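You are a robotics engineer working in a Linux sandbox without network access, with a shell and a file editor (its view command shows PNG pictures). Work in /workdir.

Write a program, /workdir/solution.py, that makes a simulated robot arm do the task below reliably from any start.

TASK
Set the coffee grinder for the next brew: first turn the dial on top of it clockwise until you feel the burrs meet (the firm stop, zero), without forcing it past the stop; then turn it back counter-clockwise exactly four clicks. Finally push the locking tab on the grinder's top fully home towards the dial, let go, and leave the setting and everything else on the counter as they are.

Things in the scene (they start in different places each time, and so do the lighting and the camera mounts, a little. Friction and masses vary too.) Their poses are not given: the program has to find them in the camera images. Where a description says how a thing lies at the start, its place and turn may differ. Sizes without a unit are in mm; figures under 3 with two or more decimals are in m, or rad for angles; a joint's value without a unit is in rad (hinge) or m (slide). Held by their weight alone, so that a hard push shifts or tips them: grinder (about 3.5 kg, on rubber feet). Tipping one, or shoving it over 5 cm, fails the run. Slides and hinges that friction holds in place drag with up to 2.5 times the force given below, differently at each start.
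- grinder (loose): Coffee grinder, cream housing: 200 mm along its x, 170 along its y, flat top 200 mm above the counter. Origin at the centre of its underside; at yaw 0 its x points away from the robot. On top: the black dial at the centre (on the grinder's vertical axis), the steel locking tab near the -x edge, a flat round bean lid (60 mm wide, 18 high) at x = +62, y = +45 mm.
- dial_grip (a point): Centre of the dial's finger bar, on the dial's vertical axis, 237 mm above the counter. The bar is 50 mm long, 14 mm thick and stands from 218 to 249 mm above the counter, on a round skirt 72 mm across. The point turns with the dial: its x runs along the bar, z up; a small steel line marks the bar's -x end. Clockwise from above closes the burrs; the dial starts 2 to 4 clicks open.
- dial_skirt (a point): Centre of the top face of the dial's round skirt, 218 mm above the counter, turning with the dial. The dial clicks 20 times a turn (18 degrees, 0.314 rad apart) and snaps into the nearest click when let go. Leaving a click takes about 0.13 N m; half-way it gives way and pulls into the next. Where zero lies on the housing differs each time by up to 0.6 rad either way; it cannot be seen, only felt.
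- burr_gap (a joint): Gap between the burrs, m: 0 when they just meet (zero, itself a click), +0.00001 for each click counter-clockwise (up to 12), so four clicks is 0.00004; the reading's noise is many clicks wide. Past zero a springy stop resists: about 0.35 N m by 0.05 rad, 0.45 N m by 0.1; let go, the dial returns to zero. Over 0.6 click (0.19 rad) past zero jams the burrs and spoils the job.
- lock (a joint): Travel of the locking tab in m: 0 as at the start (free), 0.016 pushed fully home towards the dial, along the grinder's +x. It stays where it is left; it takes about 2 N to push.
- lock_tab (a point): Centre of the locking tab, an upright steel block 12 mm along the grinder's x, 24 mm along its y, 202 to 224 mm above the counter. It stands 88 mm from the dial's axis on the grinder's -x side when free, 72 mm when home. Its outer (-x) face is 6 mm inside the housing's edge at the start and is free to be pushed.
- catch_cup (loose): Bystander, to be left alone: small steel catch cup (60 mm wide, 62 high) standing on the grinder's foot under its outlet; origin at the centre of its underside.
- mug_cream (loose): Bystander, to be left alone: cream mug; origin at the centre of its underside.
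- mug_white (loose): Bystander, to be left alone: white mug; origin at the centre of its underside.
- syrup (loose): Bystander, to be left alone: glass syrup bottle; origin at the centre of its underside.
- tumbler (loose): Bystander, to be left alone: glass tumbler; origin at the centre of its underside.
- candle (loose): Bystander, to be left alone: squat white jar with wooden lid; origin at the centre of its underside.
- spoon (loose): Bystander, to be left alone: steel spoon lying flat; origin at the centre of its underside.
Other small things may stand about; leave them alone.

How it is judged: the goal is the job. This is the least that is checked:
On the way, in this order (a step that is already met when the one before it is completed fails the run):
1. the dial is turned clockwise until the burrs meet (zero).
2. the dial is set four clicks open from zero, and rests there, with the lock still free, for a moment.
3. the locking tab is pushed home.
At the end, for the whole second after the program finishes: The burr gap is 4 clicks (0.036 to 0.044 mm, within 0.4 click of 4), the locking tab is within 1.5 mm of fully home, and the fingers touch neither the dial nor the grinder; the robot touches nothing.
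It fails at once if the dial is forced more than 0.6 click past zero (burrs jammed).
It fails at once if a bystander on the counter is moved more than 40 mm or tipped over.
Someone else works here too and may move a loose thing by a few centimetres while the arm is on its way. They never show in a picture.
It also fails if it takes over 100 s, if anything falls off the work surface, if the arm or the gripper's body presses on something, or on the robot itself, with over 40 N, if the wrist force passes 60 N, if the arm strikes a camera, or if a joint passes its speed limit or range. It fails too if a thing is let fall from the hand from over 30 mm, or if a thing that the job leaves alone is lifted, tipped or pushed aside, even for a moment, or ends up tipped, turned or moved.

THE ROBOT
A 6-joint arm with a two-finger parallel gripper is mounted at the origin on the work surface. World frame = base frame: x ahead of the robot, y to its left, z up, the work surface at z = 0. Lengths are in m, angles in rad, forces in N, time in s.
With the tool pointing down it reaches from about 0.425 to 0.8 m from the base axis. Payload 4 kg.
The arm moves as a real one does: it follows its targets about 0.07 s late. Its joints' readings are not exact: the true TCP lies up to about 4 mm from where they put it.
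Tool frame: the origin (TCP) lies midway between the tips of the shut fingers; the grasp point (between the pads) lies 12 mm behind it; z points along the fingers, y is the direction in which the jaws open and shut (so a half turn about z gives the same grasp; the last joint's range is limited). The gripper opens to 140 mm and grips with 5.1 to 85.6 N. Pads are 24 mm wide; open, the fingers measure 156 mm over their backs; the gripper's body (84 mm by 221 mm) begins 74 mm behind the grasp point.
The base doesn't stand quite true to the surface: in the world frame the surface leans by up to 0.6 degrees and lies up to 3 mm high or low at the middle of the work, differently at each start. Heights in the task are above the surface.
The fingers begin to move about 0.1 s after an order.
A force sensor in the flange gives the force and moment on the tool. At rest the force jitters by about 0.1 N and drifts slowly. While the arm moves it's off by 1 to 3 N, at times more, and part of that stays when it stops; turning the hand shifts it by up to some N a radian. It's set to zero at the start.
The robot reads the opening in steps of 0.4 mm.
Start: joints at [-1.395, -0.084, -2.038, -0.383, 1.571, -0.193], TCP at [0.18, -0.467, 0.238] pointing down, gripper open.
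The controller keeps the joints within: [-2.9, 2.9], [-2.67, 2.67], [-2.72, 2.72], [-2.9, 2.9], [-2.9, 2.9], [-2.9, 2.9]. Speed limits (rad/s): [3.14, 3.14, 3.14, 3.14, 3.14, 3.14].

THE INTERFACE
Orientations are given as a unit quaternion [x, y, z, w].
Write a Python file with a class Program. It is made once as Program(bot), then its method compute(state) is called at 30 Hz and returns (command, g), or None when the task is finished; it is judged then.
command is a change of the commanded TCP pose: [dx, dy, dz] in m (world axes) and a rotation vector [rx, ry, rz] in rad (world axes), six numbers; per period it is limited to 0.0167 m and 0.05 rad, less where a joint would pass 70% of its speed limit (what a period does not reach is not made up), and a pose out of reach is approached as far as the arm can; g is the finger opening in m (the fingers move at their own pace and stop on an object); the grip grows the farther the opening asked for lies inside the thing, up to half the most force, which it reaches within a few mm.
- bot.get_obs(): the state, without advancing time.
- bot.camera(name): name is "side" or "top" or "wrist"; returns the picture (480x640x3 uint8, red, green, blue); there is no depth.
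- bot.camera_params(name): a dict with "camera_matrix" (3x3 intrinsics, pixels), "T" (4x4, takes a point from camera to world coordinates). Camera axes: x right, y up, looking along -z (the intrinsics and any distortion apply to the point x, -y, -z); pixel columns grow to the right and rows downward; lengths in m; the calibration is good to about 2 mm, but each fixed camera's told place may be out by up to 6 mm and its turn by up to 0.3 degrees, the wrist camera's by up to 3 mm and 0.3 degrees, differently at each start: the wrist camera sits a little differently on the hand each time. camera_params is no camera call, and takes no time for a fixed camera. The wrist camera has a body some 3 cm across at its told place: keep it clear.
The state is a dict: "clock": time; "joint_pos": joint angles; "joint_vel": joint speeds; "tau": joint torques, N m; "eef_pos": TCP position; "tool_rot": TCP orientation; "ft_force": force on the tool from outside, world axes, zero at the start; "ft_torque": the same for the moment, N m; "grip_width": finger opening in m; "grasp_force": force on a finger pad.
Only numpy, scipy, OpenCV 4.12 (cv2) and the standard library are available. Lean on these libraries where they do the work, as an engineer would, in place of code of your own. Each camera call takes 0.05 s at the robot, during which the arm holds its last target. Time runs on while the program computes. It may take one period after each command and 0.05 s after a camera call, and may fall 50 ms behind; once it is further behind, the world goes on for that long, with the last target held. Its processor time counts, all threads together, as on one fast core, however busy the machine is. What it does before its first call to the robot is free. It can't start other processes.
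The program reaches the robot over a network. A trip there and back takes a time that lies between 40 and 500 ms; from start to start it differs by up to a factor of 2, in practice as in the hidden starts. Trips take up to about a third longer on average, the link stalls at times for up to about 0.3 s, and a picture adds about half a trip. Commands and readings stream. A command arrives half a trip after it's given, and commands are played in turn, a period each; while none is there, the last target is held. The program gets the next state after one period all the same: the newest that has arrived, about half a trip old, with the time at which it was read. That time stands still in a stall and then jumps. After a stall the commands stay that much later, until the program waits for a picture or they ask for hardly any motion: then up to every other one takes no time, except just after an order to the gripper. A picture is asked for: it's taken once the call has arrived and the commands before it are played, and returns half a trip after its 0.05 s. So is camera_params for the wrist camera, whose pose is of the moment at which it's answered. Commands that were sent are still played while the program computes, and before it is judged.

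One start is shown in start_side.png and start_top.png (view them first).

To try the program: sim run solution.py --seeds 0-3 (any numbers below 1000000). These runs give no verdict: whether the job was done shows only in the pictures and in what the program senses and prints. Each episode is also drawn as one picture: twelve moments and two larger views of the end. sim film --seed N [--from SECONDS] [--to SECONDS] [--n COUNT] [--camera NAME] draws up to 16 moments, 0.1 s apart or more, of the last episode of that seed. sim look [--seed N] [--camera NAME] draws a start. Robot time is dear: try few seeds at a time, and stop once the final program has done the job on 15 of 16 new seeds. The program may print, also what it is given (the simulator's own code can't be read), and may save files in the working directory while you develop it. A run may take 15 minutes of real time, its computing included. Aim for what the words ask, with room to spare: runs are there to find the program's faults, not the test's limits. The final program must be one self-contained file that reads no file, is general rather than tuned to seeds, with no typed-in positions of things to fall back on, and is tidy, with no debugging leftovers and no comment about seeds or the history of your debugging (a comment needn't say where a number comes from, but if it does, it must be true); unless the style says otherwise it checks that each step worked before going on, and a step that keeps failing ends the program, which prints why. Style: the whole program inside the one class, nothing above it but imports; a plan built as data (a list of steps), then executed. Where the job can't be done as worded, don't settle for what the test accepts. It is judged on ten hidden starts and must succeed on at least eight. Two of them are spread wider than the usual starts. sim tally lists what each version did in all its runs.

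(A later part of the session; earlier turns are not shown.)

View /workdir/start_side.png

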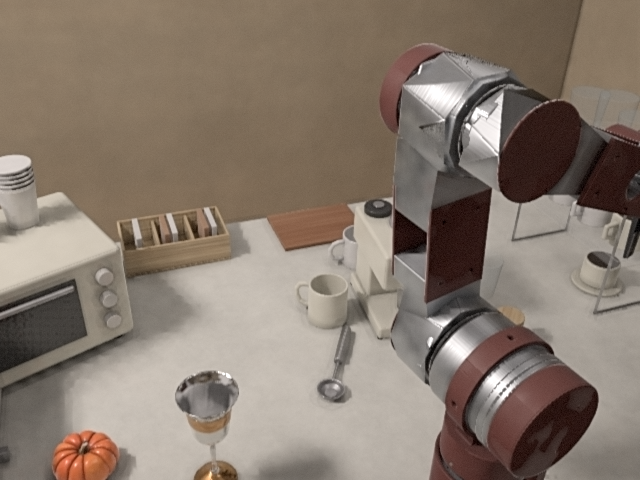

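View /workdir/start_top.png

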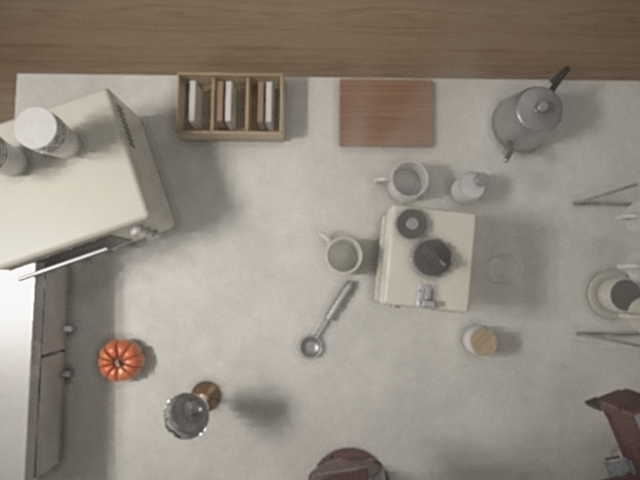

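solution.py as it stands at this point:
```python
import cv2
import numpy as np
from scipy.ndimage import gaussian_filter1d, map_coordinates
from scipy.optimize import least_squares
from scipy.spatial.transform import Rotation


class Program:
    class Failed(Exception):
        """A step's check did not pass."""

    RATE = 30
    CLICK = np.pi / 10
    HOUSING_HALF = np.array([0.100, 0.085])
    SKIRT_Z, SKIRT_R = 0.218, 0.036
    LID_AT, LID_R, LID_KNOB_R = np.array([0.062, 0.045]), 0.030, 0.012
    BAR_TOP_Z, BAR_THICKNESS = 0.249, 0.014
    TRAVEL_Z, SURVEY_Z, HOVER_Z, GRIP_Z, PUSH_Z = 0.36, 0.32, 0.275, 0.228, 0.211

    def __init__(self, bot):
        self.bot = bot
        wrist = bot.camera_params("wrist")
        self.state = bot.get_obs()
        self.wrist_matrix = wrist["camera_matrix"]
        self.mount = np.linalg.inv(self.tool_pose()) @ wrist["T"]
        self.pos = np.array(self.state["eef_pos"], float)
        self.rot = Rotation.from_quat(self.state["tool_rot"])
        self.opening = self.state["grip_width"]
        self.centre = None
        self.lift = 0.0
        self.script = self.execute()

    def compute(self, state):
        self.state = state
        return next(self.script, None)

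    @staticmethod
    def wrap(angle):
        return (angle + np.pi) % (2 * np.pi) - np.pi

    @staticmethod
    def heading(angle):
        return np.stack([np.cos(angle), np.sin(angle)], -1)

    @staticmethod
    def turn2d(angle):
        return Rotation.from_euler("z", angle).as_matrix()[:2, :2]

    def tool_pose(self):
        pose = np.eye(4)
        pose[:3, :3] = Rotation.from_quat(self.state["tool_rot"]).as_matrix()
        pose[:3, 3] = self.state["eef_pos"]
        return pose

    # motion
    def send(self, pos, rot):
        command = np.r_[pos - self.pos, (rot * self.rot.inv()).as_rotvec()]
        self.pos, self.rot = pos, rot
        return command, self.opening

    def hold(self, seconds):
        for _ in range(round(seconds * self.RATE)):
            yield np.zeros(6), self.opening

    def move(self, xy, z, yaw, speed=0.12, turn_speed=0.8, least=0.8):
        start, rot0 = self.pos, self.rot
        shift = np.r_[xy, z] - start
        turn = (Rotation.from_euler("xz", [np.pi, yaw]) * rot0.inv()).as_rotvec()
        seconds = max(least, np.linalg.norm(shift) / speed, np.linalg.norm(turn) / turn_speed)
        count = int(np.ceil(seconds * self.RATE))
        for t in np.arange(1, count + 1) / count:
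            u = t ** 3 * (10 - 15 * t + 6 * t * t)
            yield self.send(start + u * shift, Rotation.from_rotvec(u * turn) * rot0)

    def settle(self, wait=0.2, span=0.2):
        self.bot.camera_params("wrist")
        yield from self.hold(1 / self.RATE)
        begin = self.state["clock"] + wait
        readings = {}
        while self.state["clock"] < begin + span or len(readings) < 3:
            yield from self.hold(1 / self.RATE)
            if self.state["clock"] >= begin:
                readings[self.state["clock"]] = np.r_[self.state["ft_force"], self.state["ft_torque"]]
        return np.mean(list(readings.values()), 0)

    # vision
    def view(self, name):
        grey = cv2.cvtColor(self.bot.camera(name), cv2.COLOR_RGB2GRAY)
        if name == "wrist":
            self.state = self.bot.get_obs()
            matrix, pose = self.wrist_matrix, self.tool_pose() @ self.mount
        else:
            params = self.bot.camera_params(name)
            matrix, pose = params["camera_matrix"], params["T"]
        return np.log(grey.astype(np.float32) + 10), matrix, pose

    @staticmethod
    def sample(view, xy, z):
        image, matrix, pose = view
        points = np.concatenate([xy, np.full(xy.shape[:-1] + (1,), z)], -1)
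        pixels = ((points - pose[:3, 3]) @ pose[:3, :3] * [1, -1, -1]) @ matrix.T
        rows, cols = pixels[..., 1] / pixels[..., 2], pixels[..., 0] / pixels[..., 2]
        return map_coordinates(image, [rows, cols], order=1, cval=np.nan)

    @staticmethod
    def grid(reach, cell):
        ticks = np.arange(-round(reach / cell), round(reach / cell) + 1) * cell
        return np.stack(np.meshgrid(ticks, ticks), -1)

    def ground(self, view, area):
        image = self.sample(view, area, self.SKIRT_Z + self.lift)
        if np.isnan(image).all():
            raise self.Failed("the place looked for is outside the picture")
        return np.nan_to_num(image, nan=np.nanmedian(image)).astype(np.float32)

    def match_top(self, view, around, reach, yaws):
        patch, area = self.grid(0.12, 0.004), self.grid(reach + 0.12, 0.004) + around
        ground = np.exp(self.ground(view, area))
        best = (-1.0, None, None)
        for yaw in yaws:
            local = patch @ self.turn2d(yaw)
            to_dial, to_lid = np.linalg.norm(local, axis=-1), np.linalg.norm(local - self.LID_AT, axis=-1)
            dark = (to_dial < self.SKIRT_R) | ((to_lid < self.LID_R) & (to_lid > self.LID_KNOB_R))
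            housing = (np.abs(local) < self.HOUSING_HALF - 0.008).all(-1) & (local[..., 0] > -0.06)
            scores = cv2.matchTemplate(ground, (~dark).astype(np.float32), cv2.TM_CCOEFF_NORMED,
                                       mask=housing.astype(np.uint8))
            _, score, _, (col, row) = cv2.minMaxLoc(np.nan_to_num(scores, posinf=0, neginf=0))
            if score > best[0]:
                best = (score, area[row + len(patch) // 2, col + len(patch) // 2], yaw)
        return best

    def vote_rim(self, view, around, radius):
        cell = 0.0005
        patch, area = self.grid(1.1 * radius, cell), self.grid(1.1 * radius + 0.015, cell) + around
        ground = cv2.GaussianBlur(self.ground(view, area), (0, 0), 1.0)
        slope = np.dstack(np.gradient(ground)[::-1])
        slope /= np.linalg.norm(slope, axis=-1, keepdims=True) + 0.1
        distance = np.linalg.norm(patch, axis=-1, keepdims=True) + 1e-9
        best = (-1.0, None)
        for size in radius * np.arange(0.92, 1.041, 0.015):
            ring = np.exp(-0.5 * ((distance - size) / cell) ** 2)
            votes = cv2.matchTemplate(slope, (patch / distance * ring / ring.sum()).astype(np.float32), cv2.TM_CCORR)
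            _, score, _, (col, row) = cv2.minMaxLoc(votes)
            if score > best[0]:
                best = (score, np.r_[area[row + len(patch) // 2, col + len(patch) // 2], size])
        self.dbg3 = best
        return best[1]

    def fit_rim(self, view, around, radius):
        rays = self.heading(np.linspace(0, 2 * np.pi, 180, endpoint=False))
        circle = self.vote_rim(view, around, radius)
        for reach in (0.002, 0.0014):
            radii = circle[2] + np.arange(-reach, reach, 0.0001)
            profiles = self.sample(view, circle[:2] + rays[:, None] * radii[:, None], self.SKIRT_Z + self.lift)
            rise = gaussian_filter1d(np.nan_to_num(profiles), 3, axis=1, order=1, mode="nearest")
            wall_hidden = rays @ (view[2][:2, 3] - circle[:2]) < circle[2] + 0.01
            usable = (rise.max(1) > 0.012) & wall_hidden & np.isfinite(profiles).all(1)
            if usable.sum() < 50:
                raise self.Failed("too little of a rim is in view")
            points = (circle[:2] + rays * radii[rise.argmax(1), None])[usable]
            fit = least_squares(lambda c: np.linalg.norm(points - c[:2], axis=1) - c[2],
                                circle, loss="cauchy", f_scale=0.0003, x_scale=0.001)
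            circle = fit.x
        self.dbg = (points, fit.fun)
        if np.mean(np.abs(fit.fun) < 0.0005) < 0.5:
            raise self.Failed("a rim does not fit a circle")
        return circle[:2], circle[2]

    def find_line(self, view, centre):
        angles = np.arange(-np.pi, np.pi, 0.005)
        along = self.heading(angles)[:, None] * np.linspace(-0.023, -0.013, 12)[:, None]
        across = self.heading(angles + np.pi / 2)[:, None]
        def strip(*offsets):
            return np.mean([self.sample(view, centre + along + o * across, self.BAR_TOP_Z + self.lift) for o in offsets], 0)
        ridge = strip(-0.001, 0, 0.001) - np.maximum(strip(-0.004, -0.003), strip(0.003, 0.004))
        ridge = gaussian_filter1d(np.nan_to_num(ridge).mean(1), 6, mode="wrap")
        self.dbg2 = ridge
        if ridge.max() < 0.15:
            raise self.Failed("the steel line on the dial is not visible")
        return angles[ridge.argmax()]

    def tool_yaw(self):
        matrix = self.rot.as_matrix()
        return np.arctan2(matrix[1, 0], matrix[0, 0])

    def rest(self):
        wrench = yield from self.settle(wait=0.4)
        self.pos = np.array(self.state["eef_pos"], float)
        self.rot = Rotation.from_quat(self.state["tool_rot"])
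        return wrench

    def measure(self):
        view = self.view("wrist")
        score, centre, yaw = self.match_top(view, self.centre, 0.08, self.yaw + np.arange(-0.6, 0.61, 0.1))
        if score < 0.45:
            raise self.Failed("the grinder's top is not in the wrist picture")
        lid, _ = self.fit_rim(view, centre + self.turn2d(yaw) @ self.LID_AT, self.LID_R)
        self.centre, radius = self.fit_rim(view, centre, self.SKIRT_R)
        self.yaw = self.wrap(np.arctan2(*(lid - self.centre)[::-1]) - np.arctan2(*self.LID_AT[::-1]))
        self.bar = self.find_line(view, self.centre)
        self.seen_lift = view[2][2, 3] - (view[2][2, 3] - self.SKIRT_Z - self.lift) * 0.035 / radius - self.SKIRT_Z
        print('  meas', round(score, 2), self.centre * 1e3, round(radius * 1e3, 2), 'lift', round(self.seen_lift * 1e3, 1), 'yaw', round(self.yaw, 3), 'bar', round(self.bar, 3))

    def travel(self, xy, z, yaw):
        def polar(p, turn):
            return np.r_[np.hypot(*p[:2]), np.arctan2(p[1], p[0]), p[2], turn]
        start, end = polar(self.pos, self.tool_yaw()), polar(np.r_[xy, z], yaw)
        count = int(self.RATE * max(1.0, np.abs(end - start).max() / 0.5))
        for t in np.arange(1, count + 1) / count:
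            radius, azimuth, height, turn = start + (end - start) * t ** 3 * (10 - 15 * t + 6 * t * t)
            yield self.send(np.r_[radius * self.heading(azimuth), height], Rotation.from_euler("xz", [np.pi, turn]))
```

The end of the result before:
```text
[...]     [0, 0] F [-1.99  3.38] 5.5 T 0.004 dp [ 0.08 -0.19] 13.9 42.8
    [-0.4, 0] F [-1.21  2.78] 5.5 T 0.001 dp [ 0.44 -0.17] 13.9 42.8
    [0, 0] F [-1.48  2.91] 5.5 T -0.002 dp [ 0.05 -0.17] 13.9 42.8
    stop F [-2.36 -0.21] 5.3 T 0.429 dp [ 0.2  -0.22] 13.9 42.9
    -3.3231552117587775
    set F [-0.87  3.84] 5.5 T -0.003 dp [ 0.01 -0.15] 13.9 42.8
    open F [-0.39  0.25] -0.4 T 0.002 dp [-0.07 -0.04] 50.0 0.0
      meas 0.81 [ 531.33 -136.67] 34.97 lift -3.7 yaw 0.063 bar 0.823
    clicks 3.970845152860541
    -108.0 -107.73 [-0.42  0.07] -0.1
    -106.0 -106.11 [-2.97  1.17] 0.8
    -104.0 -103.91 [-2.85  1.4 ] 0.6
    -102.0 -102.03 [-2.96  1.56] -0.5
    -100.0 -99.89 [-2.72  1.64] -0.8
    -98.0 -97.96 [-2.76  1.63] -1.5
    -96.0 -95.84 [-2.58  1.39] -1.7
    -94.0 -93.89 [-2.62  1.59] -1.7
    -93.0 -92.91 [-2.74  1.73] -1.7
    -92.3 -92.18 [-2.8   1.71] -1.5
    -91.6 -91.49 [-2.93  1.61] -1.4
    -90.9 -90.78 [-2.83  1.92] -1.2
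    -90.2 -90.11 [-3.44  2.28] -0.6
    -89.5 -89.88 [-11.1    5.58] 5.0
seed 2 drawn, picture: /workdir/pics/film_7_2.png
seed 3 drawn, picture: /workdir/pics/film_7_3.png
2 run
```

```bash
cd /workdir; cat > t3.py <<'E'
import pickle,glob,cv2,numpy as np,time,sys
from scipy.spatial.transform import Rotation as Rot
im=np.full((1000,1500,3),255,'u1'); ims=[]
for k,f in enumerate(sorted(glob.glob('dev/e1_*'))):
    log,shots=pickle.load(open(f,'rb'))
    y0=[l[2] for l in log if l[3]=='stiff'][0]
    o=250+500*k
    for t in np.arange(-.2,.51,.1): cv2.line(im,(0,int(o+100-t*700)),(1500,int(o+100-t*700)),(220,220,220) if abs(t)>.01 else (0,0,0))
    for c in range(-4,2): cv2.line(im,(int(1100+c*280),0),(int(1100+c*280),1000),(200,200,200))
    for st,p,y,tag in log:
        if tag in('cw','ccw'):
            M=Rot.from_quat(st['tool_rot']).as_matrix(); a=(np.arctan2(M[1,0],M[0,0])-y0)/(np.pi/10)
            cv2.circle(im,(int(1100+a*280),int(o+100-st['ft_torque'][2]*700)),2,(255,0,0) if tag=='cw' else (0,0,255),-1)
    F=np.array([l[0]['ft_force'] for l in log if l[3]=='cw']); print(F[::30].round(1).tolist())
    F=np.array([l[0]['ft_force'] for l in log if l[3]=='ccw']); print(F[:140:10].round(1).tolist())
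    ims.append(np.hstack([(np.exp(v[0])-10).astype('u1') for n,v in [shots[5],shots[-3],shots[-1]]]))
cv2.imwrite('m.png',im);cv2.imwrite('m0.png',np.vstack(ims))
E
python3 t3.py
```

View /workdir/m.png

View /workdir/m0.png

```text
[[-3.9, 1.3, 5.4], [-3.6, 1.4, 5.1], [-3.4, 1.2, 5.3], [-3.3, 1.1, 5.5], [-3.6, 1.0, 5.3], [-3.2, 0.6, 5.1], [-2.8, 1.5, 4.9], [-3.3, 1.0, 5.5], [-2.9, 0.8, 5.3], [-3.2, 0.4, 5.1]]
[[-3.0, 0.7, 5.1], [-3.0, 0.6, 5.2], [-2.6, 0.7, 5.1], [-2.9, 0.9, 5.4], [-2.9, 1.1, 5.8], [-3.3, 1.4, 5.3], [-2.9, 1.7, 4.9], [-3.4, 1.9, 5.4], [-3.4, 0.9, 4.7], [-4.2, 2.1, 6.1], [-4.1, 1.1, 5.5], [-4.4, 1.4, 5.7], [-4.5, 1.5, 5.5], [-4.4, 1.4, 5.4]]
[[3.0, 1.9, 0.9], [0.8, 1.9, 3.3], [1.1, 1.6, 3.3], [0.5, 1.5, 4.0], [1.0, 1.0, 3.2], [0.5, 1.2, 4.1], [0.8, -0.4, 4.2], [1.6, 0.5, 4.3], [1.1, -0.6, 4.8], [1.6, -1.8, 4.4]]
[[1.4, -1.7, 4.6], [1.2, -1.6, 4.6], [1.5, -2.1, 5.1], [1.0, -1.2, 4.7], [1.7, -1.6, 5.0], [1.2, -0.7, 4.9], [1.4, -0.1, 4.1], [0.7, 0.5, 4.3], [1.1, -0.7, 3.8], [-0.1, -0.0, 4.0], [0.0, -0.8, 3.9], [-0.4, -0.3, 4.4], [-0.4, -0.3, 4.6], [-0.6, -0.2, 4.8]]
```

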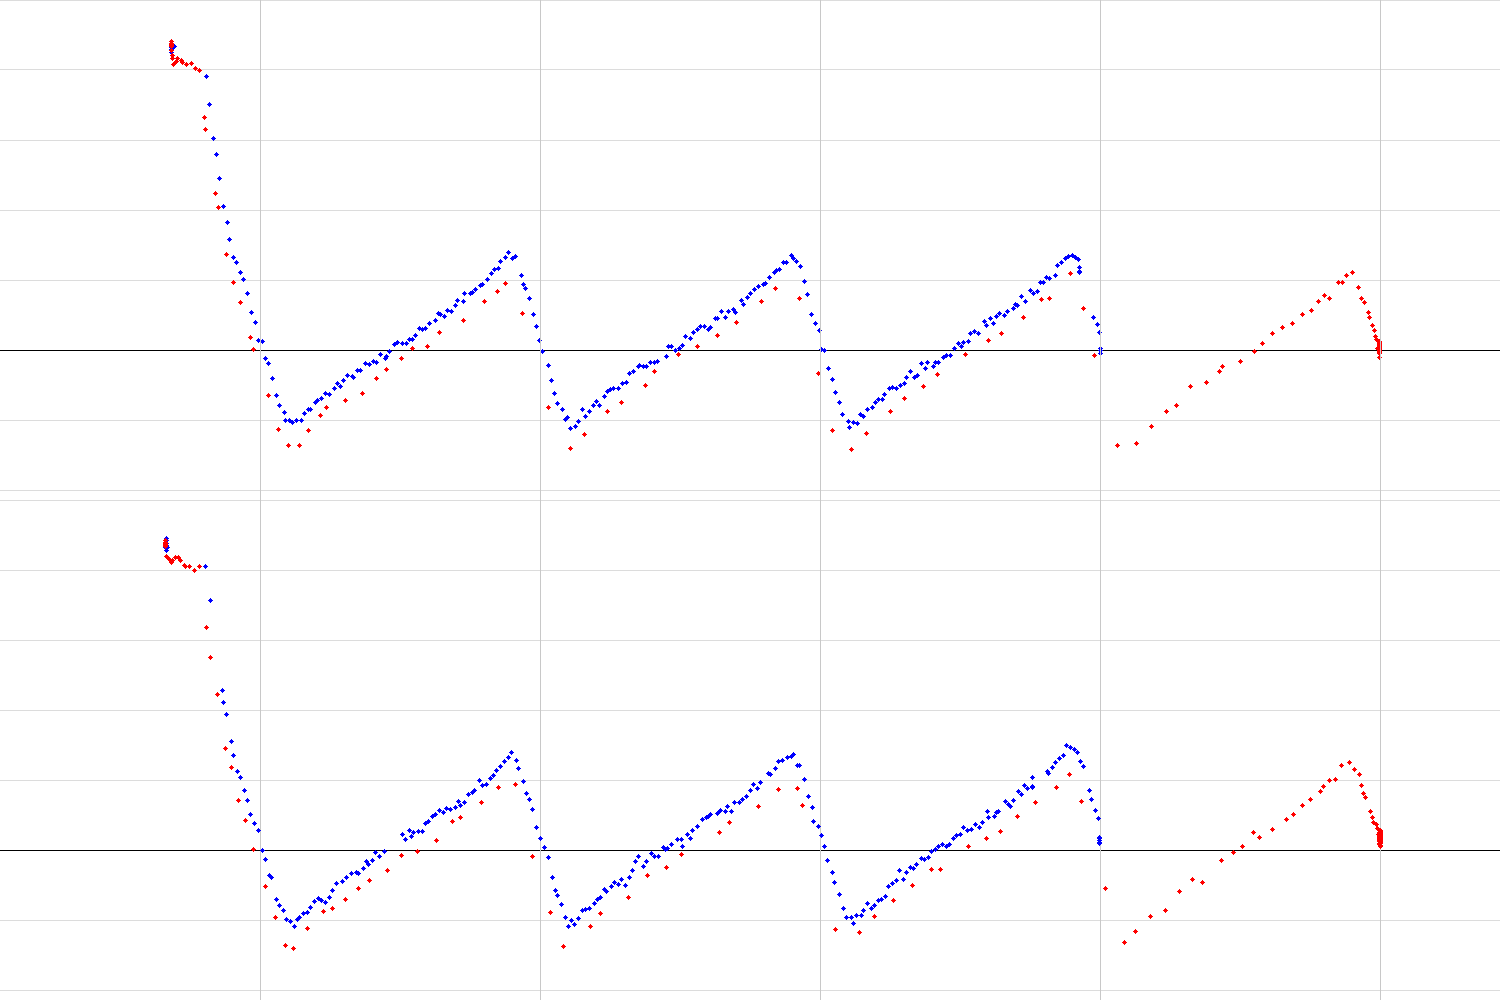

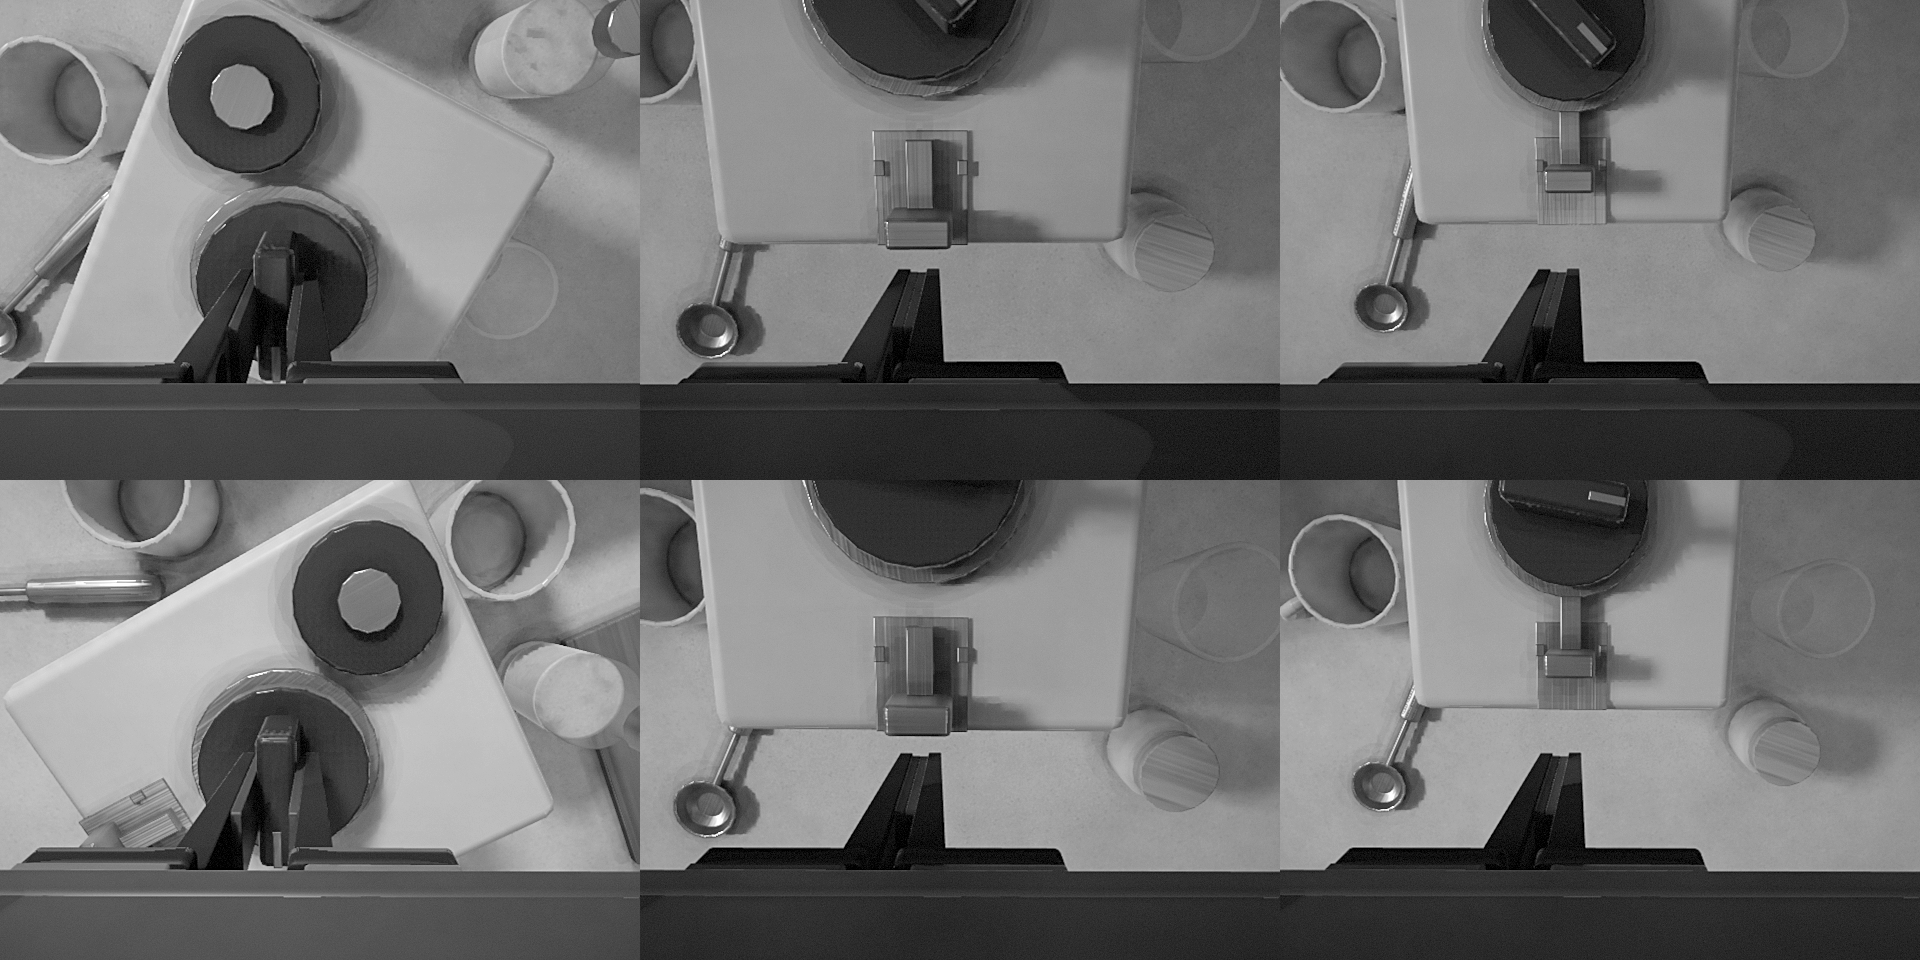

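```bash
cd /workdir; cp solution.py dev/old.py; cat > solution.py <<'E'
from collections import Counter, namedtuple

import cv2
import numpy as np
from scipy.ndimage import gaussian_filter1d, map_coordinates
from scipy.optimize import least_squares
from scipy.spatial.transform import Rotation


class Program:
    """Zeroes the grinder's dial by feel, opens it four clicks and pushes the locking tab home.

    Steps are generators that yield one robot command per period. Whenever a contact is
    expected, the hand moves a safe amount, waits for the reading and only then moves on,
    so that network delay cannot carry it through a stop. Units: m, rad, N, s.
    """

    class Failed(Exception):
        """A step's check did not pass."""

    # After a failure `undo` takes the hand clear and the plan resumes at the step `resume`.
    Step = namedtuple("Step", "name action undo resume")
    View = namedtuple("View", "image matrix pose")  # the image holds log brightness
    TRIES = 3

    # Robot
    RATE = 30
    WRIST_LIMIT = 2.85
    FINGER_HALF_WIDTH = 0.012
    WIDE, AROUND_BAR, NEAR_BAR, SQUEEZE, SHUT = 0.14, 0.06, 0.018, 0.010, 0.0
    WORK_CENTRE, WORK_REACH = np.array([0.6, 0.0]), 0.35

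    # Grinder, in its own frame
    HOUSING_HALF = np.array([0.100, 0.085])
    SKIRT_Z, SKIRT_RADIUS = 0.218, 0.035  # the skirt's outline as the camera sees it
    LID_AT, LID_RIM_Z, LID_RADIUS, KNOB_RADIUS = np.array([0.062, 0.045]), 0.213, 0.029, 0.012
    BAR_TOP_Z, BAR_THICKNESS = 0.249, 0.014
    TAB_FACE_FREE, TAB_FACE_HOME = -0.094, -0.078
    CLICK, MOST_CLICKS, SETTING = np.pi / 10, 12, 4

    # Fingertip heights above the counter
    TRAVEL_Z, SURVEY_Z, HOVER_Z, GRIP_Z, PUSH_Z = 0.36, 0.32, 0.275, 0.228, 0.211

    # Feeling
    PROBES = (0.045, 0.07, 0.095)  # turns past a click at which the stop is felt for
    STOP_TORQUE, MOST_TORQUE, MOST_FORCE = 0.23, 0.5, 12.0
    TAB_DRAG, TAB_STOP_RISE, TAB_CREEP = (2.0, 5.0), 2.5, 0.00015

    def __init__(self, bot):
        self.bot = bot
        wrist = bot.camera_params("wrist")
        self.state = bot.get_obs()
        self.wrist_matrix = wrist["camera_matrix"]
        self.mount = np.linalg.inv(self.tool_pose()) @ wrist["T"]

        self.hand = 0.0  # commanded yaw of the tool, not wrapped
        self.adopt_pose()
        self.opening = self.WIDE
        self.park = (self.pos[:2], self.hand)
        self.tare, self.tare_yaw, self.tare_slope = np.zeros(6), self.hand, np.zeros(6)

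        self.centre = self.yaw = None  # the grinder's axis and heading
        self.lift = 0.0                # the counter's height under it
        self.bar = self.zero = None    # the bar's heading: as last seen, and at zero
        self.zero_hand = None          # the hand's yaw when it holds the dial at zero

        self.plan = [
            self.Step("find the grinder", self.find_grinder, self.return_to_park, "find the grinder"),
            self.Step("survey its top", self.survey, self.return_to_park, "find the grinder"),
            self.Step("line up with the bar", self.line_up, self.let_go, "survey its top"),
            self.Step("grip the bar", self.grip_bar, self.let_go, "survey its top"),
            self.Step("turn to zero", self.turn_to_zero, self.let_go, "survey its top"),
            self.Step("open four clicks", self.open_clicks, self.let_go, "survey its top"),
            self.Step("let go of the dial", self.let_go, self.let_go, "let go of the dial"),
            self.Step("check the setting", self.check_setting, self.let_go, "survey its top"),
            self.Step("get behind the tab", self.get_behind_tab, self.rise, "check the setting"),
            self.Step("push the tab home", self.push_tab, self.leave_tab, "check the setting"),
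            self.Step("leave the tab", self.leave_tab, self.rise, "leave the tab"),
            self.Step("check the result", self.check_result, self.rise, "check the result"),
        ]
        self.script = self.execute()

    def compute(self, state):
        self.state = state
        return next(self.script, None)

    def execute(self):
        names = [step.name for step in self.plan]
        failures = Counter()
        index = 0
        while index < len(self.plan):
            step = self.plan[index]
            try:
                outcome = yield from step.action()
            except self.Failed as reason:
                failures[step.name] += 1
                print(f"{step.name}: FAILED, {reason}")
                try:
                    yield from step.undo()
                except self.Failed as stuck:
                    print(f"Giving up: cannot back out of '{step.name}', {stuck}")
                    return
                if failures[step.name] == self.TRIES:
                    print(f"Giving up: '{step.name}' failed {self.TRIES} times, {reason}")
                    return
                index = names.index(step.resume)
            else:
                if outcome:
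                    print(f"{step.name}: {outcome}")
                index += 1

    def require(self, condition, reason):
        if not condition:
            raise self.Failed(reason)

    # ---- Steps ----

    def find_grinder(self):
        self.centre, self.yaw = self.match_top(
            self.look("top"), self.WORK_CENTRE, self.WORK_REACH, np.arange(-1.6, 1.61, 0.08))
        yield from self.move(self.pos[:2], self.TRAVEL_Z, self.hand)
        yield from self.swing(self.centre, self.SURVEY_Z, self.yaw)

    def survey(self):
        """Measures the grinder from straight above, following it if it has been moved."""
        self.opening = self.WIDE
        for _ in range(self.TRIES):
            yield from self.go(self.centre, self.SURVEY_Z, self.yaw)
            view = self.look("wrist")
            self.match_nearby(view)
            if np.linalg.norm(self.centre - self.pos[:2]) < 0.02:
                break
        radius = self.measure_top(view)
        camera_z = view.pose[2, 3]
        distance = (camera_z - self.SKIRT_Z - self.lift) * self.SKIRT_RADIUS / radius
        lift = camera_z - distance - self.SKIRT_Z
        self.require(abs(lift) < 0.015, "the dial is not at its known height")
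        self.lift = lift
        return (f"dial at ({self.centre[0]:.3f}, {self.centre[1]:.3f}), yaw {self.yaw:.2f}, "
                f"counter {lift * 1000:+.1f} mm, bar at {self.bar:.2f}")

    def line_up(self):
        """Views the dial from two turns of the wrist; their disagreement is the camera's offset."""
        middle = self.bar - self.CLICK
        if self.zero is not None:
            middle = self.bar + self.wrap(self.zero + self.SETTING * self.CLICK / 2 - self.bar)
        flip = np.pi * round(self.wrist_angle(middle) / np.pi)
        grip_yaw = self.bar + flip
        other_yaw = grip_yaw + 1.2 * np.sign(middle - self.bar or -1)
        centres, wrenches = [], []
        for yaw in (other_yaw, grip_yaw):
            wrenches.append((yield from self.go(self.centre, self.HOVER_Z, yaw)))
            view = self.look("wrist")
            centres.append(self.refind_dial(view, 0.010))
        offset = np.linalg.solve(self.turn2d(other_yaw) - self.turn2d(grip_yaw), centres[0] - centres[1])
        self.require(np.linalg.norm(offset) < 0.008, "the two views of the dial disagree")
        self.bar = self.find_line(view, centres[1])
        correction = -self.turn2d(grip_yaw) @ offset
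        self.mount[:3, 3] += self.tool_pose()[:3, :3].T @ np.r_[correction, 0]
        self.centre = centres[1] + correction
        self.tare_slope = (wrenches[0] - wrenches[1]) / (other_yaw - grip_yaw)
        self.set_tare(wrenches[1])
        return f"camera offset {np.linalg.norm(offset) * 1000:.1f} mm, wrist at {self.wrist_angle(grip_yaw):.2f}"

    def grip_bar(self):
        self.opening = self.AROUND_BAR
        yaw = self.hand + self.wrap(2 * (self.bar - self.hand)) / 2
        yield from self.move(self.centre, self.GRIP_Z, yaw, speed=0.03, guarded=True)
        self.opening = self.NEAR_BAR
        self.set_tare((yield from self.settle(0.5)))
        self.opening = self.SQUEEZE
        yield from self.feel(0.4)
        self.check_grip()

    def turn_to_zero(self):
        """Goes clockwise click by click, leaning a little past each to tell a click from the stop."""
        start = self.hand
        for clicks in range(self.MOST_CLICKS + 1):
            notch = start - clicks * self.CLICK
            for lean in self.PROBES:
                yield from self.turn_dial(notch - lean)
                wrench = yield from self.feel()
                self.check_grip()
                if wrench[5] > self.STOP_TORQUE:
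                    self.zero, self.zero_hand = self.bar - clicks * self.CLICK, notch
                    return (f"stop after {clicks} clicks, {wrench[5]:.2f} N m at {lean} rad past it, "
                            f"side load {np.linalg.norm(wrench[:2]):.1f} N")
        raise self.Failed("no stop was felt")

    def open_clicks(self):
        yield from self.turn_dial(self.zero_hand + self.SETTING * self.CLICK)
        wrench = yield from self.feel()
        self.check_grip()
        self.require(abs(wrench[5]) < self.STOP_TORQUE, "the dial resists opening")
        return f"{wrench[5]:+.2f} N m left, side load {np.linalg.norm(wrench[:2]):.1f} N"

    def let_go(self):
        self.opening = max(self.opening, self.AROUND_BAR)
        yield from self.settle(0.4)
        self.require(self.state["grip_width"] > 2 * self.BAR_THICKNESS, "the fingers do not open")
        yield from self.rise()

    def check_setting(self):
        self.opening = self.WIDE
        yield from self.go(self.centre, self.HOVER_Z, self.yaw)
        view = self.look("wrist")
        self.match_nearby(view)
        self.measure_top(view)
        return self.read_setting()

    def get_behind_tab(self):
        self.opening = self.SHUT
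        start = self.push_point(self.TAB_FACE_FREE - 0.010)
        self.set_tare((yield from self.go(start, self.HOVER_Z, self.yaw)))
        self.require(self.state["grip_width"] < 0.002, "the fingers do not shut")
        self.refind_dial(self.look("wrist"), 0.004)
        yield from self.move(start, self.PUSH_Z, self.yaw, speed=0.035, guarded=True)
        self.tare = self.tare + (yield from self.feel(0.3))

    def push_tab(self):
        """Slides the tab nearly home, then creeps on until the force rises above its drag."""
        firm = None
        for beyond in np.arange(-0.0012, 0.003, self.TAB_CREEP):
            yield from self.move(self.push_point(self.TAB_FACE_HOME + beyond), self.PUSH_Z, self.yaw,
                                 speed=0.008, least=0.1, guarded=True)
            push = -(yield from self.feel())[:2] @ self.heading(self.yaw)
            firm = firm or np.clip(push, *self.TAB_DRAG) + self.TAB_STOP_RISE
            if push > firm:
                miss = (self.state["eef_pos"][:2] - self.push_point(self.TAB_FACE_HOME)) @ self.heading(self.yaw)
                return f"stop felt with {push:.1f} N, {miss * 1000:+.1f} mm from where home was expected"
        raise self.Failed("no stop was felt behind the tab")

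    def leave_tab(self):
        yield from self.move(self.pos[:2] - 0.008 * self.heading(self.yaw), self.PUSH_Z, self.hand, least=0.6)
        yield from self.rise()

    def check_result(self):
        self.opening = self.WIDE
        yield from self.go(self.centre - 0.04 * self.heading(self.yaw), self.HOVER_Z, self.yaw)
        view = self.look("wrist")
        centre = self.refind_dial(view, 0.010)
        self.bar = self.find_line(view, centre)
        return f"{self.read_setting()}, grinder within {np.linalg.norm(centre - self.centre) * 1000:.1f} mm"

    def rise(self):
        yield from self.move(self.pos[:2], max(self.HOVER_Z, self.pos[2] - self.lift), self.hand, speed=0.06)

    def return_to_park(self):
        """Takes the arm out of the top camera's view."""
        yield from self.move(self.pos[:2], self.TRAVEL_Z, self.hand)
        yield from self.swing(self.park[0], self.TRAVEL_Z, self.park[1])

    # ---- Checks and geometry shared by the steps ----

    def check_grip(self):
        self.require(abs(self.state["grip_width"] - self.BAR_THICKNESS) < 0.002 and self.state["grasp_force"] > 15,
                     "the bar is not held between the pads")

    def read_setting(self):
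        clicks = self.wrap(self.bar - self.zero) / self.CLICK
        self.require(abs(clicks - self.SETTING) < 0.35, f"the dial stands {clicks:.2f} clicks open")
        return f"{clicks:.2f} clicks open"

    def push_point(self, face):
        """Where the TCP is when the shut fingers' edge lies at `face` along the grinder's x."""
        return self.centre + (face - self.FINGER_HALF_WIDTH) * self.heading(self.yaw)

    def wrist_angle(self, yaw):
        """The last joint's angle for a yaw of the downward tool, at the present place."""
        return self.state["joint_pos"][5] + self.wrap(self.tool_yaw() - self.hand) + self.hand - yaw

    def tool_pose(self):
        pose = np.eye(4)
        pose[:3, :3] = Rotation.from_quat(self.state["tool_rot"]).as_matrix()
        pose[:3, 3] = self.state["eef_pos"]
        return pose

    def tool_yaw(self):
        return self.bearing(self.tool_pose()[:2, 0])

    @staticmethod
    def wrap(angle):
        return (angle + np.pi) % (2 * np.pi) - np.pi

    @staticmethod
    def bearing(xy):
        return np.arctan2(xy[1], xy[0])

    @staticmethod
    def heading(angle):
        return np.stack([np.cos(angle), np.sin(angle)], -1)

    @staticmethod
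    def turn2d(angle):
        return Rotation.from_euler("z", angle).as_matrix()[:2, :2]

    # ---- Motion ----

    def adopt_pose(self):
        """Takes the measured pose as the commanded one; right when the arm rests in free air."""
        self.pos = np.array(self.state["eef_pos"], float)
        self.rot = Rotation.from_quat(self.state["tool_rot"])
        self.hand += self.wrap(self.tool_yaw() - self.hand)

    def follow(self, path, yaw, seconds, guarded=False):
        """Runs along path(0..1) with a minimum-jerk profile, turning the downward tool to `yaw`."""
        rot, turn = self.rot, yaw - self.hand
        tilt = (Rotation.from_euler("xz", [np.pi, self.hand]) * rot.inv()).as_rotvec()
        count = int(np.ceil(seconds * self.RATE))
        for t in np.arange(1, count + 1) / count:
            if guarded:
                self.load(self.wrench())
            u = t ** 3 * (10 - 15 * t + 6 * t * t)
            next_pos, next_rot = path(u), Rotation.from_euler("z", u * turn) * Rotation.from_rotvec(u * tilt) * rot
            command = np.r_[next_pos - self.pos, (next_rot * self.rot.inv()).as_rotvec()]
            self.pos, self.rot, self.hand = next_pos, next_rot, yaw - (1 - u) * turn
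            yield command, self.opening

    def move(self, xy, height, yaw, speed=0.12, turn_speed=0.7, least=0.8, guarded=False):
        """Straight move at mean `speed`, with the height taken above the counter."""
        start = self.pos
        shift = np.r_[xy, height + self.lift] - start
        seconds = max(least, np.linalg.norm(shift) / speed, abs(yaw - self.hand) / turn_speed)
        yield from self.follow(lambda u: start + u * shift, yaw, seconds, guarded)

    def swing(self, xy, height, yaw):
        """Long move on an arc about the base, ending at rest."""
        start = np.r_[np.linalg.norm(self.pos[:2]), self.bearing(self.pos), self.pos[2]]
        shift = np.r_[np.linalg.norm(xy), self.bearing(xy), height + self.lift] - start

        def path(u):
            radius, azimuth, z = start + u * shift
            return np.r_[radius * self.heading(azimuth), z]

        yield from self.follow(path, yaw, max(1.0, 2 * np.abs(shift).max(), 2 * abs(yaw - self.hand)))
        yield from self.settle()
        self.adopt_pose()

    def go(self, xy, height, yaw):
        """Free-air move that checks its arrival; returns the sensor's reading at rest."""
        yield from self.move(xy, height, yaw)
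        wrench = yield from self.settle(0.4, 0.2)
        missed = np.linalg.norm(self.state["eef_pos"] - self.pos)
        self.adopt_pose()
        self.require(missed < 0.005 and abs(self.hand - yaw) < 0.03, "the arm does not reach its target")
        return wrench

    def turn_dial(self, yaw):
        self.require(abs(self.wrist_angle(yaw)) < self.WRIST_LIMIT, "the wrist cannot turn that far")
        yield from self.move(self.centre, self.GRIP_Z, yaw, turn_speed=0.35, least=0.2, guarded=True)

    # ---- Force sensing ----

    def wrench(self):
        return np.r_[self.state["ft_force"], self.state["ft_torque"]]

    def settle(self, wait=0.15, span=0.12):
        """Waits until all commands have been played, and `wait` more; returns the mean wrench."""
        self.bot.camera_params("wrist")  # answered only after the commands sent before it
        yield np.zeros(6), self.opening
        begin = self.state["clock"] + wait
        readings = {}
        while self.state["clock"] < begin + span or len(readings) < 3:
            yield np.zeros(6), self.opening
            if self.state["clock"] >= begin:
                readings[self.state["clock"]] = self.wrench()
        return np.mean(list(readings.values()), 0)

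    def set_tare(self, wrench):
        self.tare, self.tare_yaw = wrench, self.tool_yaw()

    def load(self, wrench):
        """The contact's share of a reading, whose offset shifts as the hand turns; fails on overload."""
        load = wrench - self.tare - self.tare_slope * self.wrap(self.tool_yaw() - self.tare_yaw)
        force = np.linalg.norm(load[:3])
        self.require(force < self.MOST_FORCE and abs(load[5]) < self.MOST_TORQUE,
                     f"unexpected load of {force:.1f} N and {load[5]:.2f} N m")
        return load

    def feel(self, wait=0.15):
        return self.load((yield from self.settle(wait)))

    # ---- Vision ----

    def look(self, name):
        """Takes a picture; the arm must be at rest."""
        grey = cv2.cvtColor(self.bot.camera(name), cv2.COLOR_RGB2GRAY)
        if name == "wrist":
            self.state = self.bot.get_obs()
            matrix, pose = self.wrist_matrix, self.tool_pose() @ self.mount
        else:
            params = self.bot.camera_params(name)
            matrix, pose = params["camera_matrix"], params["T"]
        return self.View(np.log(grey.astype(np.float32) + 10), matrix, pose)

    def sample(self, view, xy, height):
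        """The picture's values at points `xy` of a level plane, NaN outside the picture."""
        points = np.concatenate([xy, np.full(xy.shape[:-1] + (1,), height + self.lift)], -1)
        pixels = ((points - view.pose[:3, 3]) @ view.pose[:3, :3] * [1, -1, -1]) @ view.matrix.T
        rows, cols = pixels[..., 1] / pixels[..., 2], pixels[..., 0] / pixels[..., 2]
        return map_coordinates(view.image, [rows, cols], order=1, cval=np.nan)

    def rectify(self, view, area, height):
        image = self.sample(view, area, height)
        self.require(np.isfinite(image).any(), "the place looked for is outside the picture")
        return np.nan_to_num(image, nan=np.nanmedian(image)).astype(np.float32)

    @staticmethod
    def grid(reach, cell):
        ticks = np.arange(-round(reach / cell), round(reach / cell) + 1) * cell
        return np.stack(np.meshgrid(ticks, ticks), -1)

    @staticmethod
    def best_match(scores, area, patch):
        _, score, _, (col, row) = cv2.minMaxLoc(np.nan_to_num(scores, posinf=0, neginf=0))
        return score, area[row + len(patch) // 2, col + len(patch) // 2]

    def match_top(self, view, around, reach, yaws):
        """Rough centre and yaw from a template of the dark dial and lid on the light housing."""
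        patch, area = self.grid(0.12, 0.004), around + self.grid(0.12 + reach, 0.004)
        image = np.exp(self.rectify(view, area, self.SKIRT_Z))
        matches = []
        for yaw in yaws:
            local = patch @ self.turn2d(yaw)
            to_dial, to_lid = np.linalg.norm(local, axis=-1), np.linalg.norm(local - self.LID_AT, axis=-1)
            dark = (to_dial < self.SKIRT_RADIUS) | ((to_lid < self.LID_RADIUS) & (to_lid > self.KNOB_RADIUS))
            inside = (np.abs(local) < self.HOUSING_HALF - 0.008).all(-1) & (local[..., 0] > -0.06)
            scores = cv2.matchTemplate(image, (~dark).astype(np.float32), cv2.TM_CCOEFF_NORMED,
                                       mask=inside.astype(np.uint8))
            matches.append((*self.best_match(scores, area, patch), yaw))
        score, centre, yaw = max(matches, key=lambda match: match[0])
        self.require(score > 0.55, f"nothing in the picture looks like the grinder (match {score:.2f})")
        return centre, yaw

    def match_nearby(self, view):
        self.centre, self.yaw = self.match_top(view, self.centre, 0.08, self.yaw + np.arange(-0.6, 0.61, 0.1))

    def measure_top(self, view):
        """Refines centre and yaw and reads the bar's heading; returns the skirt's apparent radius."""
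        lid, _ = self.fit_rim(view, self.centre + self.turn2d(self.yaw) @ self.LID_AT, self.LID_RADIUS, self.LID_RIM_Z)
        centre, radius = self.fit_rim(view, self.centre, self.SKIRT_RADIUS, self.SKIRT_Z)
        self.require(abs(np.linalg.norm(lid - centre) - np.linalg.norm(self.LID_AT)) < 0.006,
                     "dial and lid are not their known distance apart")
        self.centre, self.yaw = centre, self.wrap(self.bearing(lid - centre) - self.bearing(self.LID_AT))
        self.bar = self.find_line(view, centre)
        return radius

    def refind_dial(self, view, tolerance):
        centre, _ = self.fit_rim(view, self.centre, self.SKIRT_RADIUS, self.SKIRT_Z)
        self.require(np.linalg.norm(centre - self.centre) < tolerance, "the grinder is not where it was")
        return centre

    def vote_rim(self, view, around, radius, height):
        """The nearby circle (x, y, radius) across which brightness most consistently rises outwards."""
        cell = 0.0005
        patch, area = self.grid(1.1 * radius, cell), around + self.grid(1.1 * radius + 0.015, cell)
        image = cv2.GaussianBlur(self.rectify(view, area, height), (0, 0), 1.0)
        slope = np.dstack(np.gradient(image)[::-1])
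        slope /= np.linalg.norm(slope, axis=-1, keepdims=True) + 0.1
        distance = np.linalg.norm(patch, axis=-1, keepdims=True) + 1e-9
        circles = []
        for size in radius * np.arange(0.955, 1.046, 0.015):
            ring = np.exp(-0.5 * ((distance - size) / cell) ** 2)
            outwards = (patch / distance * ring / ring.sum()).astype(np.float32)
            circles.append((*self.best_match(cv2.matchTemplate(slope, outwards, cv2.TM_CCORR), area, patch), size))
        score, centre, size = max(circles, key=lambda circle: circle[0])
        self.require(score > 0.15, "no round rim is where one should be")
        return np.r_[centre, size]

    def fit_rim(self, view, around, radius, height):
        """Centre and radius of a dark disc, from the part of its rim where its side wall is hidden."""
        rays = self.heading(np.linspace(0, 2 * np.pi, 180, endpoint=False))
        circle = self.vote_rim(view, around, radius, height)
        for reach in (0.002, 0.0014):
            radii = circle[2] + np.arange(-reach, reach, 0.0001)
            profiles = self.sample(view, circle[:2] + rays[:, None] * radii[:, None], height)
            rise = gaussian_filter1d(np.nan_to_num(profiles), 3, axis=1, order=1, mode="nearest")
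            wall_hidden = rays @ (view.pose[:2, 3] - circle[:2]) < circle[2] + 0.01
            usable = (rise.max(1) > 0.012) & wall_hidden & np.isfinite(profiles).all(1)
            self.require(usable.sum() >= 40, "too little of a rim is in view")
            points = (circle[:2] + rays * radii[rise.argmax(1), None])[usable]
            fit = least_squares(lambda c: np.linalg.norm(points - c[:2], axis=1) - c[2],
                                circle, loss="cauchy", f_scale=0.0003, x_scale=0.001)
            circle = fit.x
        self.require(np.mean(np.abs(fit.fun) < 0.0005) > 0.5, "a rim does not fit a circle")
        return circle[:2], circle[2]

    def find_line(self, view, centre):
        """The bar's heading, from the bright steel line on its -x end."""
        angles = np.arange(-np.pi, np.pi, 0.005)
        along = centre + self.heading(angles)[:, None] * np.linspace(-0.023, -0.013, 12)[:, None]
        across = self.heading(angles + np.pi / 2)[:, None]

        def strip(*offsets):
            return np.mean([self.sample(view, along + offset * across, self.BAR_TOP_Z) for offset in offsets], 0)

        ridge = strip(-0.001, 0, 0.001) - np.maximum(strip(-0.004, -0.003), strip(0.003, 0.004))
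        ridge = gaussian_filter1d(np.nan_to_num(ridge).mean(1), 6, mode="wrap")
        self.require(ridge.max() > 0.15, "the steel line on the bar is not visible")
        return angles[ridge.argmax()]
E
cat > dbg.py <<'E'

Base=Program
class Program(Base):
    def __init__(s,bot):
        s.log=[]; s.shots=[]
        Base.__init__(s,bot)
    def compute(s,st):
        s.log.append((st,s.pos.copy(),s.hand,s.opening))
        r=Base.compute(s,st)
        if r is None:
            import pickle
            pickle.dump((s.log,s.shots),open(f'dev/d_{s.centre[0]:.3f}_{s.centre[1]:.3f}.pkl','wb'))
        return r
    def look(s,n):
        v=Base.look(s,n); s.shots.append((n,tuple(v),s.centre,s.yaw,s.lift,s.state['clock'])); return v
E
cat solution.py dbg.py > run_dbg.py; sim run run_dbg.py --seeds 4-7
```

```text
seed 4: ran (50.24 s, 1.85 s of it while the program computed)
  peaks (forces smoothed over 0.04 s; joint_speed as a share of its limit): {'wrist_N': 8.55, 'joint_speed': 0.41}
  printed:
    survey its top: dial at (0.517, -0.018), yaw 0.30, counter +0.1 mm, bar at 0.92
    line up with the bar: camera offset 1.8 mm, wrist at -1.14
    turn to zero: stop after 3 clicks, 0.36 N m at 0.07 rad past it, side load 3.1 N
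    open four clicks: -0.06 N m left, side load 3.0 N
    check the setting: 3.95 clicks open
    push the tab home: stop felt with 6.9 N, +0.1 mm from where home was expected
    check the result: 3.97 clicks open, grinder within 0.3 mm
seed 5: ran (52.1 s, 1.89 s of it while the program computed)
  peaks (forces smoothed over 0.04 s; joint_speed as a share of its limit): {'wrist_N': 11.59, 'joint_speed': 0.42}
  printed:
    survey its top: dial at (0.538, 0.070), yaw -0.31, counter -3.8 mm, bar at 0.88
    line up with the bar: camera offset 3.2 mm, wrist at -0.93
    turn to zero: stop after 3 clicks, 0.34 N m at 0.07 rad past it, side load 5.1 N
    open four clicks: -0.07 N m left, side load 5.1 N
    check the setting: 3.89 clicks open
    push the tab home: stop felt with 6.8 N, +0.1 mm from where home was expected
    check the result: 3.94 clicks open, grinder within 0.3 mm
seed 6: ran (51.95 s, 1.34 s of it while the program computed)
  peaks (forces smoothed over 0.04 s; joint_speed as a share of its limit): {'wrist_N': 7.49, 'joint_speed': 0.41}
  printed:
    survey its top: dial at (0.508, 0.107), yaw 0.26, counter +4.2 mm, bar at 1.03
    line up with the bar: camera offset 1.9 mm, wrist at -1.01
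    turn to zero: stop after 3 clicks, 0.35 N m at 0.07 rad past it, side load 3.4 N
    open four clicks: -0.04 N m left, side load 4.3 N
    check the setting: 3.95 clicks open
    push the tab home: stop felt with 7.5 N, +0.2 mm from where home was expected
    check the result: 3.99 clicks open, grinder within 0.4 mm
seed 7: ran (53.58 s, 1.35 s of it while the program computed)
  peaks (forces smoothed over 0.04 s; joint_speed as a share of its limit): {'wrist_N': 7.13, 'joint_speed': 0.42}
  printed:
    survey its top: dial at (0.584, 0.079), yaw -0.25, counter +1.2 mm, bar at 0.75
    line up with the bar: camera offset 0.5 mm, wrist at -0.78
    turn to zero: stop after 4 clicks, 0.37 N m at 0.07 rad past it, side load 3.7 N
    open four clicks: -0.04 N m left, side load 3.5 N
    check the setting: 3.94 clicks open
    push the tab home: stop felt with 6.9 N, +0.0 mm from where home was expected
    check the result: 4.00 clicks open, grinder within 0.3 mm
seed 4 drawn, picture: /workdir/pics/film_11_4.png
seed 5 drawn, picture: /workdir/pics/film_11_5.png
seed 6 drawn, picture: /workdir/pics/film_11_6.png
seed 7 drawn, picture: /workdir/pics/film_11_7.png
4 run
```

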